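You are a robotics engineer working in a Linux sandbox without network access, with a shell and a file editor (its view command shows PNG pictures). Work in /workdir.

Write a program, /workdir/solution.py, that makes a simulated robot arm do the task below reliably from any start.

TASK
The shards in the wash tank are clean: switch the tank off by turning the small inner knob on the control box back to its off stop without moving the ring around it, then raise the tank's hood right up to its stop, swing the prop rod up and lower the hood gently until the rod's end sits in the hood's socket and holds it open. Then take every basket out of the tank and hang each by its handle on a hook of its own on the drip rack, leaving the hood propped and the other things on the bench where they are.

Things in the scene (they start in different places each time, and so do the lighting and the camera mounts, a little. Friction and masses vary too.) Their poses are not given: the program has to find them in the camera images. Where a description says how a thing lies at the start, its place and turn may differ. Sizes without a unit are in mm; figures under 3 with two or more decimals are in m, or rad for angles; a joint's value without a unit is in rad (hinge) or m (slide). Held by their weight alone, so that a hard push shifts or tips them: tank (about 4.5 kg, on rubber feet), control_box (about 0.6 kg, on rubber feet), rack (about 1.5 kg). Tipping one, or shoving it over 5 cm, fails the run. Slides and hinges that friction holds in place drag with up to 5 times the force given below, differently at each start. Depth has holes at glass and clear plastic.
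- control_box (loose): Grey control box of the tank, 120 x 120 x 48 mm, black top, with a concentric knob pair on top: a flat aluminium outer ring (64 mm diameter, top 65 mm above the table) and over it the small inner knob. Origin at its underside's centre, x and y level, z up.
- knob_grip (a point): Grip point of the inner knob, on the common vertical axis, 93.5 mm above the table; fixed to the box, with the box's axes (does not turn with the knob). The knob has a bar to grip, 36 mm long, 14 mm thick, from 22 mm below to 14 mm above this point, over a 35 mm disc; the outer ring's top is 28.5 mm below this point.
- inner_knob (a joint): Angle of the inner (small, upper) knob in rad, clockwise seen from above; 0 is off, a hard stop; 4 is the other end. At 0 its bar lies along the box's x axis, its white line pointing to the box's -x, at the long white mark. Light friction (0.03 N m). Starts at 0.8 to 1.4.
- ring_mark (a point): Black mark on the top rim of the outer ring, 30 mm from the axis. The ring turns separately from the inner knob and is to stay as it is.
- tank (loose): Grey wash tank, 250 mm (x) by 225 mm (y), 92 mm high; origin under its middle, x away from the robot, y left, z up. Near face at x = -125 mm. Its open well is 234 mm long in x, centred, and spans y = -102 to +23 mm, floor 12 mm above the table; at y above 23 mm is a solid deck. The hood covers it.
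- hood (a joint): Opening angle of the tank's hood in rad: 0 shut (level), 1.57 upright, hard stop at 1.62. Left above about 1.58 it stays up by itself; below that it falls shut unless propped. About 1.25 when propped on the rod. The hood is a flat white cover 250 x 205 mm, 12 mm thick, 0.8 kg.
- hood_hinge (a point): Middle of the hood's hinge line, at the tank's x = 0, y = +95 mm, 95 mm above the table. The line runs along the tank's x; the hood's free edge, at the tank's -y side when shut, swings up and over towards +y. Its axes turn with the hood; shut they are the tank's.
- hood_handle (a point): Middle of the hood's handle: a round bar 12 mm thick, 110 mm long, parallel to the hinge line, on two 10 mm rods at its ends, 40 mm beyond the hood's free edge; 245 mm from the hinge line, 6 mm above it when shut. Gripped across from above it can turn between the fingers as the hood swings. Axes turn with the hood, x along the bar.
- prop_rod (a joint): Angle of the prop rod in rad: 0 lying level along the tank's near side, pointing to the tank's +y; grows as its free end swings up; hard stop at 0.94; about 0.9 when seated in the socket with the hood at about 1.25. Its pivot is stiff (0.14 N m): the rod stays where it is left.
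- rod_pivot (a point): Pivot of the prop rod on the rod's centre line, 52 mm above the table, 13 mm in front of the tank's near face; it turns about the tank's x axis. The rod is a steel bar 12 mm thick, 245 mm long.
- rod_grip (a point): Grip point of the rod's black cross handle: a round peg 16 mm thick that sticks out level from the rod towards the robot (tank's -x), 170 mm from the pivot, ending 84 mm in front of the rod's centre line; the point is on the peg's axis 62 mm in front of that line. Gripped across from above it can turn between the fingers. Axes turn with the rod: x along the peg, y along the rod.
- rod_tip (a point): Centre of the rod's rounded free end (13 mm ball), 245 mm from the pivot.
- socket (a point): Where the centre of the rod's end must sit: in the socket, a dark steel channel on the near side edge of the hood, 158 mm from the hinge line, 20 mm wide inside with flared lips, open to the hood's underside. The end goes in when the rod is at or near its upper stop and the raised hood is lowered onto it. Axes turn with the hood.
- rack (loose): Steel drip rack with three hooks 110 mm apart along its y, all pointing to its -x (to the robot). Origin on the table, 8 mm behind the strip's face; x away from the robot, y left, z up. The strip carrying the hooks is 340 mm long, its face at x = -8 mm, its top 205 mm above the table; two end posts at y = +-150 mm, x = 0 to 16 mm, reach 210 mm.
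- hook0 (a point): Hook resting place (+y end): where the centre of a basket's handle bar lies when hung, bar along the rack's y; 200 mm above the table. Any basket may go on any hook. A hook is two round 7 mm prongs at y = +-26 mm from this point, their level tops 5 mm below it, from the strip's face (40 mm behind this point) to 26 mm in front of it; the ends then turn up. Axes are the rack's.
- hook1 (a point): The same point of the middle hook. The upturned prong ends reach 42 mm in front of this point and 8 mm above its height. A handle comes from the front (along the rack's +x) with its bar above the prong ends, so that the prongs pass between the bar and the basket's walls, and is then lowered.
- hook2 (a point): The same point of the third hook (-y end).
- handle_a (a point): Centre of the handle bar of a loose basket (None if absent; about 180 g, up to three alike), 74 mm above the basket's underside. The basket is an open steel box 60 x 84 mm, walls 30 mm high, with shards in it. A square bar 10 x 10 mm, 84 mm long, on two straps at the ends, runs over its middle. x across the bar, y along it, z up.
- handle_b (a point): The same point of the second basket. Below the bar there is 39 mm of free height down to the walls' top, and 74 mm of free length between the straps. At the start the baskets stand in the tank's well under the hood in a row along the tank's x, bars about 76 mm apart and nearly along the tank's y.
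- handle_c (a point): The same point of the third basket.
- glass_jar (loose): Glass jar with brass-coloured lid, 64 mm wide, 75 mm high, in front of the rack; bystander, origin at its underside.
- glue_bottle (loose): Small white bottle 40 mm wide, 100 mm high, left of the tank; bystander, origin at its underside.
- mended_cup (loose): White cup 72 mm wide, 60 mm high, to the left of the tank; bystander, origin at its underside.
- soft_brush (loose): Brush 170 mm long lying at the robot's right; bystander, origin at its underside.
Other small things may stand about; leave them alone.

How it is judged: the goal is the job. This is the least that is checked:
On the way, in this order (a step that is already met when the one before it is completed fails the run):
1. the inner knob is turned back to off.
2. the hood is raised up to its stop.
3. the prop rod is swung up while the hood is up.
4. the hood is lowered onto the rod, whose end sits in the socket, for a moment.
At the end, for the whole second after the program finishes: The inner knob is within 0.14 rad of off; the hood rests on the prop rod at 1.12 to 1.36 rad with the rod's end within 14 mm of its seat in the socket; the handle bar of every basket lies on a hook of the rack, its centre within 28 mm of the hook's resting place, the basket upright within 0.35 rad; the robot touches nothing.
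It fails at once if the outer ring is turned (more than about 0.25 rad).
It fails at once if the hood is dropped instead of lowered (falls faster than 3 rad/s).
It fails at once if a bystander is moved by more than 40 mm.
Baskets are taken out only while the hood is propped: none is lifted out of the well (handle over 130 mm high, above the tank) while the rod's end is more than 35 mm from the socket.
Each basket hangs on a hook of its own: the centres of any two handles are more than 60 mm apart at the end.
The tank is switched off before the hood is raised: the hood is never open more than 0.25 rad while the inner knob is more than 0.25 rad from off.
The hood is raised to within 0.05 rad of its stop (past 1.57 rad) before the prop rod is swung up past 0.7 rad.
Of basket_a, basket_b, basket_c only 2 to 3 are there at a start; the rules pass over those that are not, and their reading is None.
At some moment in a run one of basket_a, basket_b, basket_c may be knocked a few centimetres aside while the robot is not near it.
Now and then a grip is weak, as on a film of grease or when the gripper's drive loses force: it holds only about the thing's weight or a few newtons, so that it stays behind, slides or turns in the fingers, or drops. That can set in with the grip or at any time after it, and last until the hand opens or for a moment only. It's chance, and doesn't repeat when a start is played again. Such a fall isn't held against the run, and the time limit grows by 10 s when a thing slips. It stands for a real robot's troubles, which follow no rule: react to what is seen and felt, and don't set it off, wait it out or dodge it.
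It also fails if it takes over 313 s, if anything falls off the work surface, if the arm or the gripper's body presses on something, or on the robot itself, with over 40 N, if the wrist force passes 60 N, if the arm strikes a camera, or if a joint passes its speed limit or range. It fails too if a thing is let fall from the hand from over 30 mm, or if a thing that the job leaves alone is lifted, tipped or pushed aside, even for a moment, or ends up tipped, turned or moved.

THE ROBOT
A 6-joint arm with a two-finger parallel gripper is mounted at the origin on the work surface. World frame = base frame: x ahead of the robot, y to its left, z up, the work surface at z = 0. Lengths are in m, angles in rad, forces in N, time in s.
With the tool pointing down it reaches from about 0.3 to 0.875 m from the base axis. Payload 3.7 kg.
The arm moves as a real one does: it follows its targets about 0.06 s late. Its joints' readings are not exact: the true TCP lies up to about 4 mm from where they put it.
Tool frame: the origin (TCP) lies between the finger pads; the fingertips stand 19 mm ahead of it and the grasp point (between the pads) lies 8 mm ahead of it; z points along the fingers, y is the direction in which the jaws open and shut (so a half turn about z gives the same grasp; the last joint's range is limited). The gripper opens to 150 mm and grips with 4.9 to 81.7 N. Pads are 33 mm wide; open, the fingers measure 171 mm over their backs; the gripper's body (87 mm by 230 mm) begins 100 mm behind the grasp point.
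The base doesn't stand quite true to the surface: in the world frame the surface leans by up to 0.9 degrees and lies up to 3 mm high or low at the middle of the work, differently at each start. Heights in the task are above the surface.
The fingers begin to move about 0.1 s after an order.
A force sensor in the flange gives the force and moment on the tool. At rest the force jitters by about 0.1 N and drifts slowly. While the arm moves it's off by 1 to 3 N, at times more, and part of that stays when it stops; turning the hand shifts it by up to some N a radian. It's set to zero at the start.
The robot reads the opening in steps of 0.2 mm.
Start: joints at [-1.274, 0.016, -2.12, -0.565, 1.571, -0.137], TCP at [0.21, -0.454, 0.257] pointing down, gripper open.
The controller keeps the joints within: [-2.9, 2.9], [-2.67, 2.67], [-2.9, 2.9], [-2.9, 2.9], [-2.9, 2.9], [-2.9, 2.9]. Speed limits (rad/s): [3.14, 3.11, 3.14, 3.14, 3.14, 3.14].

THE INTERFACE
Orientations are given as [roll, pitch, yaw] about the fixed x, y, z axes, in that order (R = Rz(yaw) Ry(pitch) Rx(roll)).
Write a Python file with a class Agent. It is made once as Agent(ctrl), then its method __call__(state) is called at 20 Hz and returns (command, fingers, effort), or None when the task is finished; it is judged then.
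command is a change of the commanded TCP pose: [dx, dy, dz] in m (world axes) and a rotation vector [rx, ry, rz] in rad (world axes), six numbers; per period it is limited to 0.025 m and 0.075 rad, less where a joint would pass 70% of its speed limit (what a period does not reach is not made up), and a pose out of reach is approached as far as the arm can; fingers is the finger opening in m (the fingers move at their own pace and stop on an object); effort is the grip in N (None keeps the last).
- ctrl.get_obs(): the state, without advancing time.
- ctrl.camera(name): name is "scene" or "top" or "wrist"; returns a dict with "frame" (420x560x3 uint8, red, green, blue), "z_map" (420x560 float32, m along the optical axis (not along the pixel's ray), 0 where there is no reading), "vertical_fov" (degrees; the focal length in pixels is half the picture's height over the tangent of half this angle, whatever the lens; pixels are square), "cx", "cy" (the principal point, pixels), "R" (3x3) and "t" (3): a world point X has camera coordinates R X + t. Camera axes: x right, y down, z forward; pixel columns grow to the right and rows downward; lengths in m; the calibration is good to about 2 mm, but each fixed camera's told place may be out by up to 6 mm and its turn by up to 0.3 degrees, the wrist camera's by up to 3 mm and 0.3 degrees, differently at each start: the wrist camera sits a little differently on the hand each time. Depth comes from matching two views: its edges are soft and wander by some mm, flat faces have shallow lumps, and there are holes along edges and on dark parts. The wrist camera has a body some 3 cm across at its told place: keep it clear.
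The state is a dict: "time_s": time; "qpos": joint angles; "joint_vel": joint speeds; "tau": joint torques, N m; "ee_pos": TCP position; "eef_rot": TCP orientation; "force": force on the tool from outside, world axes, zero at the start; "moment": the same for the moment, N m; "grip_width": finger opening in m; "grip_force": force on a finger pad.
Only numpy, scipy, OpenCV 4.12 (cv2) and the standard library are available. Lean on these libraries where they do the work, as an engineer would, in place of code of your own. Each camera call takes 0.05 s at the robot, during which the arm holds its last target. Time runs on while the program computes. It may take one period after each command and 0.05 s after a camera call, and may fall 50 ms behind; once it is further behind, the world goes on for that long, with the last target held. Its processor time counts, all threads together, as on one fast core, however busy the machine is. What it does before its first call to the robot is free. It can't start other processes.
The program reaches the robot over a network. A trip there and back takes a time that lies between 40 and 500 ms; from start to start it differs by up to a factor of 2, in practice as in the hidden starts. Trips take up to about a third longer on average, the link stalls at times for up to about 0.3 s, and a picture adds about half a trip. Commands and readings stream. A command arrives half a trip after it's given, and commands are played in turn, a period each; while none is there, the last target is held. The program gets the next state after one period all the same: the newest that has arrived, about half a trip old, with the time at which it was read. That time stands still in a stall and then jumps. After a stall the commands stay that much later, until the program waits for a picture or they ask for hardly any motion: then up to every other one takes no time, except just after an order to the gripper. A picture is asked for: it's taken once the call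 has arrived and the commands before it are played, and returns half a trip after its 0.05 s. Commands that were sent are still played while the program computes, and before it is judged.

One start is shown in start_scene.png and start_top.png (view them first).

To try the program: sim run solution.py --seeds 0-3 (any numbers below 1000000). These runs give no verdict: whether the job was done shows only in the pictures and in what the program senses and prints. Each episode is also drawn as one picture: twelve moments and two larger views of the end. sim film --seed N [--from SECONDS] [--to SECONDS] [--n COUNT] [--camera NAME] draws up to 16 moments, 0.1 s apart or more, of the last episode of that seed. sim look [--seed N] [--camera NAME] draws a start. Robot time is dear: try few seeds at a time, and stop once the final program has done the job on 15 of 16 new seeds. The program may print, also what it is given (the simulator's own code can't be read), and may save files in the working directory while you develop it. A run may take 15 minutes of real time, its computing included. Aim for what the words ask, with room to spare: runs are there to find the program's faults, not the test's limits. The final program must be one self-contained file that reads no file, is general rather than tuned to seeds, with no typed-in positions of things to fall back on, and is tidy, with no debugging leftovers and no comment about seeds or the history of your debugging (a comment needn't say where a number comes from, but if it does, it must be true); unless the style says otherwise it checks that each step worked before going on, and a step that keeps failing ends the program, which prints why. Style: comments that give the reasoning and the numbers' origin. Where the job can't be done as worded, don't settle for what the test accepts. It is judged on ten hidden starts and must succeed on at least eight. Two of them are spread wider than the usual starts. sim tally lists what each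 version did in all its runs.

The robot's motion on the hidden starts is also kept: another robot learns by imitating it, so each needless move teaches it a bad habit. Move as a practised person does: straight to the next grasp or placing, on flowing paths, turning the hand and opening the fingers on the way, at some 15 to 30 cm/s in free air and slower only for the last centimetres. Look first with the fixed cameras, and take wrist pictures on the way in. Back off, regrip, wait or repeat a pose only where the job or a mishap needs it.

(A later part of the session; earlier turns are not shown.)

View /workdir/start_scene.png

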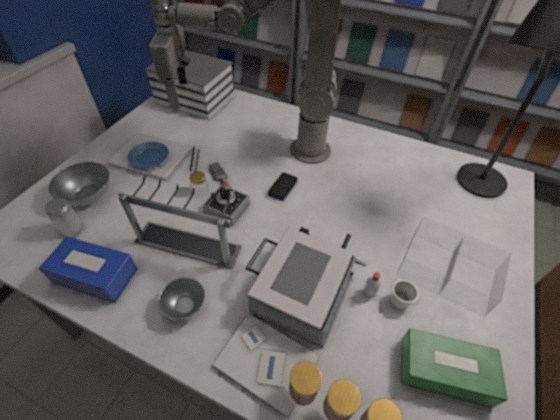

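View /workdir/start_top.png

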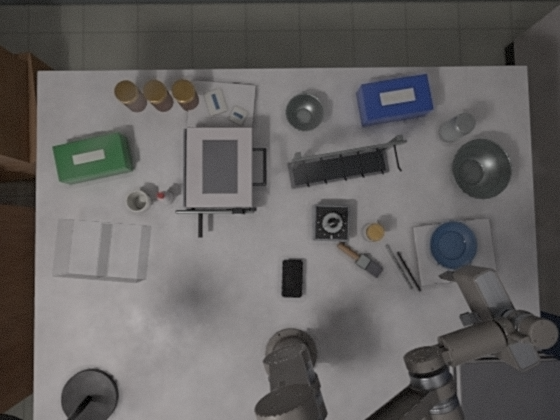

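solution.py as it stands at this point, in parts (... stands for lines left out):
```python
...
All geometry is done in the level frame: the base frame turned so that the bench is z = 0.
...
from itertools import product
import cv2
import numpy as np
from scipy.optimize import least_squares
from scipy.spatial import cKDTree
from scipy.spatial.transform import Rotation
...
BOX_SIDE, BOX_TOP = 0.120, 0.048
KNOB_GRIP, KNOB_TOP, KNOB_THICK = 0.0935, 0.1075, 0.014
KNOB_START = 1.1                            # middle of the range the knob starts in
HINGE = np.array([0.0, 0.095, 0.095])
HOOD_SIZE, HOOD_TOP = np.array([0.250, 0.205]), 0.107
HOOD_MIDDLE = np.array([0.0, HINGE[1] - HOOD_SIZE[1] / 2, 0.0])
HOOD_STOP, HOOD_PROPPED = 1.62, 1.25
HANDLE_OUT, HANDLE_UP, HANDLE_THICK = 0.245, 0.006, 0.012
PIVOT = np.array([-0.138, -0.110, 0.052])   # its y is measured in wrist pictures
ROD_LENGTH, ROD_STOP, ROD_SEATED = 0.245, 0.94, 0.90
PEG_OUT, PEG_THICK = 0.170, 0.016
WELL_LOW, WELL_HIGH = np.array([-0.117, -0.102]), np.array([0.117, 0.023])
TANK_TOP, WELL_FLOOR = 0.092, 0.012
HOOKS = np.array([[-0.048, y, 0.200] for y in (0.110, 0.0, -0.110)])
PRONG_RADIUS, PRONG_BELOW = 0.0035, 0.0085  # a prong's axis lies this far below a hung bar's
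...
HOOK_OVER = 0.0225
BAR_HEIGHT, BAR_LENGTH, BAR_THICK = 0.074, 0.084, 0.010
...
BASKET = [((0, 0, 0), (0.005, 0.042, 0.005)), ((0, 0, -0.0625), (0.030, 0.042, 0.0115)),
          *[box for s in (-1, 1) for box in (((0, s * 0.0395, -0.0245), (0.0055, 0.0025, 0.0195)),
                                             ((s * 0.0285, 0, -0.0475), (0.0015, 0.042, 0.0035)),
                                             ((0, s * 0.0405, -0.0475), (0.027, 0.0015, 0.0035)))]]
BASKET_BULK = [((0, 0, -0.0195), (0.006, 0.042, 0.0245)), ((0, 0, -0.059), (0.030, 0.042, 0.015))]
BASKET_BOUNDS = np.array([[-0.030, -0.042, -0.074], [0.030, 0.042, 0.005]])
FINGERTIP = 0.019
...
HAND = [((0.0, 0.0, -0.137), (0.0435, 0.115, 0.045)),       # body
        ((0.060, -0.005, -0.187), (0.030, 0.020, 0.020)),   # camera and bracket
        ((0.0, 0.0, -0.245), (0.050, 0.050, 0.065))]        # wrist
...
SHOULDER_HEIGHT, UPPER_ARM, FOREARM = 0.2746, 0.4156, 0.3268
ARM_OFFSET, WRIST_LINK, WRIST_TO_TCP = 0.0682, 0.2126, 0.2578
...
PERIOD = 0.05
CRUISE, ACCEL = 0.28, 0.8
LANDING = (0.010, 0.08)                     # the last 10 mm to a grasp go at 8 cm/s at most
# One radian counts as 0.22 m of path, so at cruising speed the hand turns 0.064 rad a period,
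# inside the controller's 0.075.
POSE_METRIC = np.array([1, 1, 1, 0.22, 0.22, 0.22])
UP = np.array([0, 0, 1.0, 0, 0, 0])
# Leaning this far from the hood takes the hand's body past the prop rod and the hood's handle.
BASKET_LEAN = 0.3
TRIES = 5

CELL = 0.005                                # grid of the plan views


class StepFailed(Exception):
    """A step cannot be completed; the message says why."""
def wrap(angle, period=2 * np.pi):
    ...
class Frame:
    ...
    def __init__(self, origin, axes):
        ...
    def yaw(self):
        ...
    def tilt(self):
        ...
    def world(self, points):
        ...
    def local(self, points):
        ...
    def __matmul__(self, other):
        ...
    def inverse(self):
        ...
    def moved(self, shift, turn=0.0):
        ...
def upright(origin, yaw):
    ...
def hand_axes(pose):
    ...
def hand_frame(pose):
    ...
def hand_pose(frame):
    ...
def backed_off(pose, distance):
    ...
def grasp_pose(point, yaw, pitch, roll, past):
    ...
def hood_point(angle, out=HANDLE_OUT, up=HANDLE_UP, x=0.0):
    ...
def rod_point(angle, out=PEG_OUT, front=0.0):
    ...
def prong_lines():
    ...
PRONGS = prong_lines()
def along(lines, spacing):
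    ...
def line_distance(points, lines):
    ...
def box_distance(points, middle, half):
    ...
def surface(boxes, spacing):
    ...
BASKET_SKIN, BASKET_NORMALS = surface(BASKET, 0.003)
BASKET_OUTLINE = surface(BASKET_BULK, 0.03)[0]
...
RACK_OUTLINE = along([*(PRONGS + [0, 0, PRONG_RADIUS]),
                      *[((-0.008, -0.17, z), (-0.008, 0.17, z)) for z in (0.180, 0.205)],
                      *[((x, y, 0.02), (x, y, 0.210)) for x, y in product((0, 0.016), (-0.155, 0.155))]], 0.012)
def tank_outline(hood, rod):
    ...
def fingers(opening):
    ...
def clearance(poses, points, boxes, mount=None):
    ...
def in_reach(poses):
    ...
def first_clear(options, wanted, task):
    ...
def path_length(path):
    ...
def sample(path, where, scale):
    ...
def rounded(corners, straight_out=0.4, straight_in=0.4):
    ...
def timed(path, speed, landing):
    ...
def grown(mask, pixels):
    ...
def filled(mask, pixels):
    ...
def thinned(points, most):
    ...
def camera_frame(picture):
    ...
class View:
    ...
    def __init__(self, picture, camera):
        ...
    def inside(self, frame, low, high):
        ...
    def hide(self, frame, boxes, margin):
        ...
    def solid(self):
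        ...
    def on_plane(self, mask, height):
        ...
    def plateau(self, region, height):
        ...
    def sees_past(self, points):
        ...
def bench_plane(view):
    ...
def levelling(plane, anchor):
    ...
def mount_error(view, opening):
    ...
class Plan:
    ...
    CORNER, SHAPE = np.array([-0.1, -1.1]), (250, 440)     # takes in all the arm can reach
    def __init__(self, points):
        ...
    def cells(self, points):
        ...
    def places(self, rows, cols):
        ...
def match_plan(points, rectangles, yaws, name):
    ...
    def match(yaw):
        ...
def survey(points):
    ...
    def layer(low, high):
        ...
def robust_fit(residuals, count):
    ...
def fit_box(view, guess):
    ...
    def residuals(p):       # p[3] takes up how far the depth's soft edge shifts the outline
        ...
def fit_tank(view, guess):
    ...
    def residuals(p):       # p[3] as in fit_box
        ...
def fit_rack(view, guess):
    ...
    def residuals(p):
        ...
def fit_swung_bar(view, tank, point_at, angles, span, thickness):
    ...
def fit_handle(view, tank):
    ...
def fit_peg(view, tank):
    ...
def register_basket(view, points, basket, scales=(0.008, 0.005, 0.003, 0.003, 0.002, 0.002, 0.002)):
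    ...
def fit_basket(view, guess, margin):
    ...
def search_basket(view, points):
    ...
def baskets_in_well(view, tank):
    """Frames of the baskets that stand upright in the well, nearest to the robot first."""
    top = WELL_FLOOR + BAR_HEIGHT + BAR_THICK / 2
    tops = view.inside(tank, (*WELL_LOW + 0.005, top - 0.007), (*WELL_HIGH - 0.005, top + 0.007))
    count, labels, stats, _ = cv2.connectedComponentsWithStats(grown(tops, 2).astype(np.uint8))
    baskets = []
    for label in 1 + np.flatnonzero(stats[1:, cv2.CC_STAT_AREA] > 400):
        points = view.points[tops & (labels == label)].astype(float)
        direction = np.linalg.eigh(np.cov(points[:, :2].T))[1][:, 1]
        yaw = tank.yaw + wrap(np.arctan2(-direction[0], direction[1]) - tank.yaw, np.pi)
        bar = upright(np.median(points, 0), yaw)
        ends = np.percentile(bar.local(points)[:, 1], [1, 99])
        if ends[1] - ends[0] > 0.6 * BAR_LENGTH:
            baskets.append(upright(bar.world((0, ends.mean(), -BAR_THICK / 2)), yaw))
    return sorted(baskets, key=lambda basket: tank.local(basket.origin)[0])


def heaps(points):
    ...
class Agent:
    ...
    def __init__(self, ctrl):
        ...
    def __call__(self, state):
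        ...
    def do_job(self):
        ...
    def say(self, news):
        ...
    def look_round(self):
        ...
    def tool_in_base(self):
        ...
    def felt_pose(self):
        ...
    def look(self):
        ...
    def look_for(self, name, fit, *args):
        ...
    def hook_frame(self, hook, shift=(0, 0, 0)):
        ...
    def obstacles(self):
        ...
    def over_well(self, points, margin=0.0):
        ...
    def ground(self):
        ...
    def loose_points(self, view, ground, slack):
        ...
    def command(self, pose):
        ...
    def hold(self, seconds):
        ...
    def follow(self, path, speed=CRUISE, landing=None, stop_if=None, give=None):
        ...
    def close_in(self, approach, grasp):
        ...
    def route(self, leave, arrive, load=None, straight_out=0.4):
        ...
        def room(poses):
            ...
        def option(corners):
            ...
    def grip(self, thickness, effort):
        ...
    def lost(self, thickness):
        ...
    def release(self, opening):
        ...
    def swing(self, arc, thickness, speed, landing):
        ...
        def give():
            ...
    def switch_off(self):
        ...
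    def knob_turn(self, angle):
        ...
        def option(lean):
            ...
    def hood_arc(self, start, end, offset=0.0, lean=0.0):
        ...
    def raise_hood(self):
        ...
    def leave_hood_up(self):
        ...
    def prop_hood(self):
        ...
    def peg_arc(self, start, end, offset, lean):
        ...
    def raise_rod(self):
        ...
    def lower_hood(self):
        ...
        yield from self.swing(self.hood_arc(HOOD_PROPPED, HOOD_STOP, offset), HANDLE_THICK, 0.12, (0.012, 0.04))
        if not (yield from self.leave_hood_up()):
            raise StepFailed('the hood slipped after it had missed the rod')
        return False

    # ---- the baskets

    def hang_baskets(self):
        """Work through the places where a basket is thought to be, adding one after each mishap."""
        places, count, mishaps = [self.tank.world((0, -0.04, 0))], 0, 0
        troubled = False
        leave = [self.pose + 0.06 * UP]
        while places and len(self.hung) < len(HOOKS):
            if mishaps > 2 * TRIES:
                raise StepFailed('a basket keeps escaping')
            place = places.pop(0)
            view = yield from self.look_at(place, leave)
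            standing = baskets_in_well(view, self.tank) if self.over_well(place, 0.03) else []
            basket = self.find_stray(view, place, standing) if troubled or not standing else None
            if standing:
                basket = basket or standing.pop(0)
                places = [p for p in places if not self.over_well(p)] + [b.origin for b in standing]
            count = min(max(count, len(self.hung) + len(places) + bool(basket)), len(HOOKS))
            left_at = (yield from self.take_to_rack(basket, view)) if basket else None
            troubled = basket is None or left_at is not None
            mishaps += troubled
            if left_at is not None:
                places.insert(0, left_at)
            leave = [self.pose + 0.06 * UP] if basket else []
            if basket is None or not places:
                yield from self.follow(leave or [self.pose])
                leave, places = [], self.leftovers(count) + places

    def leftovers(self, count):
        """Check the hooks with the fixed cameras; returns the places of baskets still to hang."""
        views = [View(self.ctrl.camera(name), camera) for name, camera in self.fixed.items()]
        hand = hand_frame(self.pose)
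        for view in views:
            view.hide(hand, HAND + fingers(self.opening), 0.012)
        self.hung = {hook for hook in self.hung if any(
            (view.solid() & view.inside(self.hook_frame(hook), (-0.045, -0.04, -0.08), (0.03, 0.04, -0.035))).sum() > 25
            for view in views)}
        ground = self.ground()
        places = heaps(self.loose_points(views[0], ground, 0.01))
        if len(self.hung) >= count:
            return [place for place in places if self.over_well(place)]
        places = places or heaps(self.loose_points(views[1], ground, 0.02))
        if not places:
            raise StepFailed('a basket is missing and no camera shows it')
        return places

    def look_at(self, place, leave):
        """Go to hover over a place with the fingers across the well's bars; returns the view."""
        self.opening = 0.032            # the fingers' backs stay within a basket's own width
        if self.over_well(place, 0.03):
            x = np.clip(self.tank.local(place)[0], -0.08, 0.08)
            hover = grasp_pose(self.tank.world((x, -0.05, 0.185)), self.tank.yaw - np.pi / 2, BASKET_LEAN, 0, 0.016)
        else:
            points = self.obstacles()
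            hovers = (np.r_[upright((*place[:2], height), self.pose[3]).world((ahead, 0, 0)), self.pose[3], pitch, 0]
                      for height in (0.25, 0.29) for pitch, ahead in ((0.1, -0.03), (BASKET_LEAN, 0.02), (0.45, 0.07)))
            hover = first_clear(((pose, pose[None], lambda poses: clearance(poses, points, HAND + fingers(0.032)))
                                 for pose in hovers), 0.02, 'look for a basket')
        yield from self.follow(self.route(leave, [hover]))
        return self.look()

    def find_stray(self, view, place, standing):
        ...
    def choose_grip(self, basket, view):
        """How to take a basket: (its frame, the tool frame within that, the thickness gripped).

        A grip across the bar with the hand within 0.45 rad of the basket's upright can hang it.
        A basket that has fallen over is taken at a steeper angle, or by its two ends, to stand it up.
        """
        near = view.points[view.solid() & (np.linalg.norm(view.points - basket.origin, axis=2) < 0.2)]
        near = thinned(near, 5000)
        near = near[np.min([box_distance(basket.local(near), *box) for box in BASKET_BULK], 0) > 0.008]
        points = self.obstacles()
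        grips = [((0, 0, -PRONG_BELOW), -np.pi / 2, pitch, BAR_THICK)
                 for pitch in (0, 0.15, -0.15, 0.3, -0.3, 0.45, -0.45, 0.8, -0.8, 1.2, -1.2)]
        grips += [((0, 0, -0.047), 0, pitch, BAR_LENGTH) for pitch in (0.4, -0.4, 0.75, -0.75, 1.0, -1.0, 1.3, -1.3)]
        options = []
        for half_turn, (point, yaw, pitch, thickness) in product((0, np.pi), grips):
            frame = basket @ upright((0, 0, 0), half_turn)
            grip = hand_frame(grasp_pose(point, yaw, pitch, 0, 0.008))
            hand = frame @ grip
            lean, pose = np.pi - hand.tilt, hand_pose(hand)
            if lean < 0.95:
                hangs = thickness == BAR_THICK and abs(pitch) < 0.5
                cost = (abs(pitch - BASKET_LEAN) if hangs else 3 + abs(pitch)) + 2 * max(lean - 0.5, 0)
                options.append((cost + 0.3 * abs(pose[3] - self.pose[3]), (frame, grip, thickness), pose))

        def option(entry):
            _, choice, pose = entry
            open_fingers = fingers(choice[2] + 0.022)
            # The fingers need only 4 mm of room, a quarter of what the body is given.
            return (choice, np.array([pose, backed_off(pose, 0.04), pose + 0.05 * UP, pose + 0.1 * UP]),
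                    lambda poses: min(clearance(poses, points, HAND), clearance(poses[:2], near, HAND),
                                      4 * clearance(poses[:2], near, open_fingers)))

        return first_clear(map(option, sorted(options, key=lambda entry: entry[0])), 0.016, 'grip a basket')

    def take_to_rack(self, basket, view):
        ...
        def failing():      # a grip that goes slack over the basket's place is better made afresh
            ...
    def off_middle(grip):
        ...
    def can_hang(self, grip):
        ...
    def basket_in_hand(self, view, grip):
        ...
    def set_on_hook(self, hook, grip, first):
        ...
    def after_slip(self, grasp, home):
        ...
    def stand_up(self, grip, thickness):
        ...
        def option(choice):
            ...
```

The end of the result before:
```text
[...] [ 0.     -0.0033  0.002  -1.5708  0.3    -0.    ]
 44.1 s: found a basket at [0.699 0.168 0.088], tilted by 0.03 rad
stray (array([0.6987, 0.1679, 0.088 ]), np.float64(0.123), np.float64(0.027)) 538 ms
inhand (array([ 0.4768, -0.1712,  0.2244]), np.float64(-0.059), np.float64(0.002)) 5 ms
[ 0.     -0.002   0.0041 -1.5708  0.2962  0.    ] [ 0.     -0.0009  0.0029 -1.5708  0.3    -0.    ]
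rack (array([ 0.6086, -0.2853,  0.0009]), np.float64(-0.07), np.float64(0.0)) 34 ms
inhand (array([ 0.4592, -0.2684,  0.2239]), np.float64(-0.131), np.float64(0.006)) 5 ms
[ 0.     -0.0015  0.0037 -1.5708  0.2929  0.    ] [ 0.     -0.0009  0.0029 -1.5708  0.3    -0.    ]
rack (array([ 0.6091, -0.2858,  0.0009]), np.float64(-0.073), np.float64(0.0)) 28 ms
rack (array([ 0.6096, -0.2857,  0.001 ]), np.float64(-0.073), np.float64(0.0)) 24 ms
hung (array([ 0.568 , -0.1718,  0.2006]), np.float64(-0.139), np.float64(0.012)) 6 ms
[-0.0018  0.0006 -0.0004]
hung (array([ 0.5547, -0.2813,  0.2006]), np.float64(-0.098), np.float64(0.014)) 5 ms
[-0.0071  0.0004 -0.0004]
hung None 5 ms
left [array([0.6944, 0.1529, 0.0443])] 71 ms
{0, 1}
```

```bash
cd /workdir; python3 - <<'E'
s=open('/workdir/solution.py').read()
a=s.index("    def hang_baskets(self):"); b=s.index("    def look_at(self")
s=s[:a]+'''    def hang_baskets(self):
        """Work through the places where a basket is thought to be, adding one after each mishap."""
        places, leave = [self.tank.world((0, -0.04, 0))], [self.pose + 0.06 * UP]
        count, mishaps, troubled = 0, 0, False
        while places:
            if mishaps > 2 * TRIES:
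                raise StepFailed('a basket keeps escaping')
            place = places.pop(0)
            view = yield from self.look_at(place, leave)
            standing = baskets_in_well(view, self.tank) if self.over_well(place, 0.03) else []
            # A basket that has come down askew goes first, as it may lie on the others.
            basket = self.find_stray(view, place, standing) if troubled or not standing else None
            if standing:
                count = max(count, len(self.hung) + len(standing))
                basket = basket or standing.pop(0)
                places = [p for p in places if not self.over_well(p)] + [b.origin for b in standing]
            left_at = (yield from self.take_to_rack(basket, view)) if basket else None
            if left_at is not None:
                places.insert(0, left_at)
            troubled = not basket or left_at is not None
            mishaps += troubled
            leave = [self.pose + 0.06 * UP] if basket else []
            if not basket or not places or len(self.hung) == len(HOOKS):
                yield from self.follow(leave or [self.pose])
                leave, places = [], self.leftovers(count) + places
                if len(self.hung) == len(HOOKS):
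                    return
        if len(self.hung) < max(count, 1):
            raise StepFailed('a basket is missing and no camera shows it')

    def leftovers(self, count):
        """Check the hooks with the fixed cameras; returns the places of baskets still to hang."""
        top, scene = views = [View(self.ctrl.camera(name), camera) for name, camera in self.fixed.items()]
        for view in views:
            view.hide(hand_frame(self.pose), HAND + fingers(self.opening), 0.012)
        body = (-0.045, -0.04, -0.08), (0.03, 0.04, -0.035)     # where a hung basket's box is
        self.hung = {hook for hook in self.hung
                     if any((view.solid() & view.inside(self.hook_frame(hook), *body)).sum() > 25 for view in views)}
        ground = self.ground()
        places = heaps(self.loose_points(top, ground, 0.01))
        if len(self.hung) >= count:
            return [place for place in places if self.over_well(place)]
        return places or heaps(self.loose_points(scene, ground, 0.02))

'''+s[b:]
s=s.replace("BASKET_LEAN = 0.3\n","BASKET_LEAN = 0.35\n").replace("(0, 0.15, -0.15, 0.3, -0.3, 0.45, -0.45, 0.8,","(0, 0.18, -0.18, 0.35, -0.35, 0.45, -0.45, 0.8,")
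s=s.replace("""            baskets.append(upright(bar.world((0, ends.mean(), -BAR_THICK / 2)), yaw))
""","""            rough = upright(bar.world((0, ends.mean(), -BAR_THICK / 2)), yaw)
            basket = fit_basket(view, rough, 0.006) or rough
            baskets.append(basket if basket.tilt > 0.08 else upright(basket.origin, basket.yaw))
""")
open('/workdir/solution.py','w').write(s)
E
dev/go 7,8,10 || sim run --help
```

```text
seed 7: ran (53.9 s, 0.33 s of it while the program computed)
  peaks (forces smoothed over 0.04 s; joint_speed as a share of its limit): {'wrist_N': 26.07, 'joint_speed': 0.7}
  printed:
      6.6 s: the knob is at 0.34 rad
      9.3 s: the knob is at -0.01 rad
     15.7 s: the hood is up at 1.618 rad
     21.2 s: the rod is at 0.943 rad
     25.6 s: the hood rests at 1.240 rad
     33.7 s: a basket hangs [ 0. -0. -0.] mm from hook 0, tilted by 0.01 rad
     41.5 s: a basket hangs [ 0. -0. -1.] mm from hook 1, tilted by 0.00 rad
     50.6 s: a basket hangs [-0. -2. -1.] mm from hook 2, tilted by 0.01 rad
     51.2 s: done, 3 baskets hang on the rack
    REC 5b2e 51.2
seed 8: ran (39.36 s, 0.38 s of it while the program computed)
  peaks (forces smoothed over 0.04 s; joint_speed as a share of its limit): {'wrist_N': 16.29, 'joint_speed': 0.49}
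  printed:
      6.1 s: the knob is at 0.02 rad
     12.4 s: the hood is up at 1.616 rad
     17.7 s: the rod is at 0.919 rad
     22.0 s: the hood rests at 1.238 rad
     29.4 s: a basket hangs [-1. -1.  0.] mm from hook 0, tilted by 0.01 rad
     36.4 s: a basket hangs [-0. -0. -0.] mm from hook 1, tilted by 0.00 rad
     37.0 s: done, 2 baskets hang on the rack
    REC 3eaf 37.0
seed 10: ran (49.83 s, 0.98 s of it while the program computed)
  peaks (forces smoothed over 0.04 s; joint_speed as a share of its limit): {'wrist_N': 26.25, 'joint_speed': 0.7}
  printed:
      6.3 s: the knob is at 0.01 rad
     12.8 s: the hood is up at 1.620 rad
     18.2 s: the rod is at 0.928 rad
     22.5 s: the hood rests at 1.230 rad
     28.9 s: the grip on a basket went slack
     43.3 s: found a basket at [ 0.545 -0.066  0.198], tilted by 0.01 rad
    Stopped: the hand has no room to get to its next place.
    REC a43c 47.6
seed 7 drawn, picture: /workdir/pics/film_21_7.png
seed 8 drawn, picture: /workdir/pics/film_21_8.png
seed 10 drawn, picture: /workdir/pics/film_21_10.png
3 run
```

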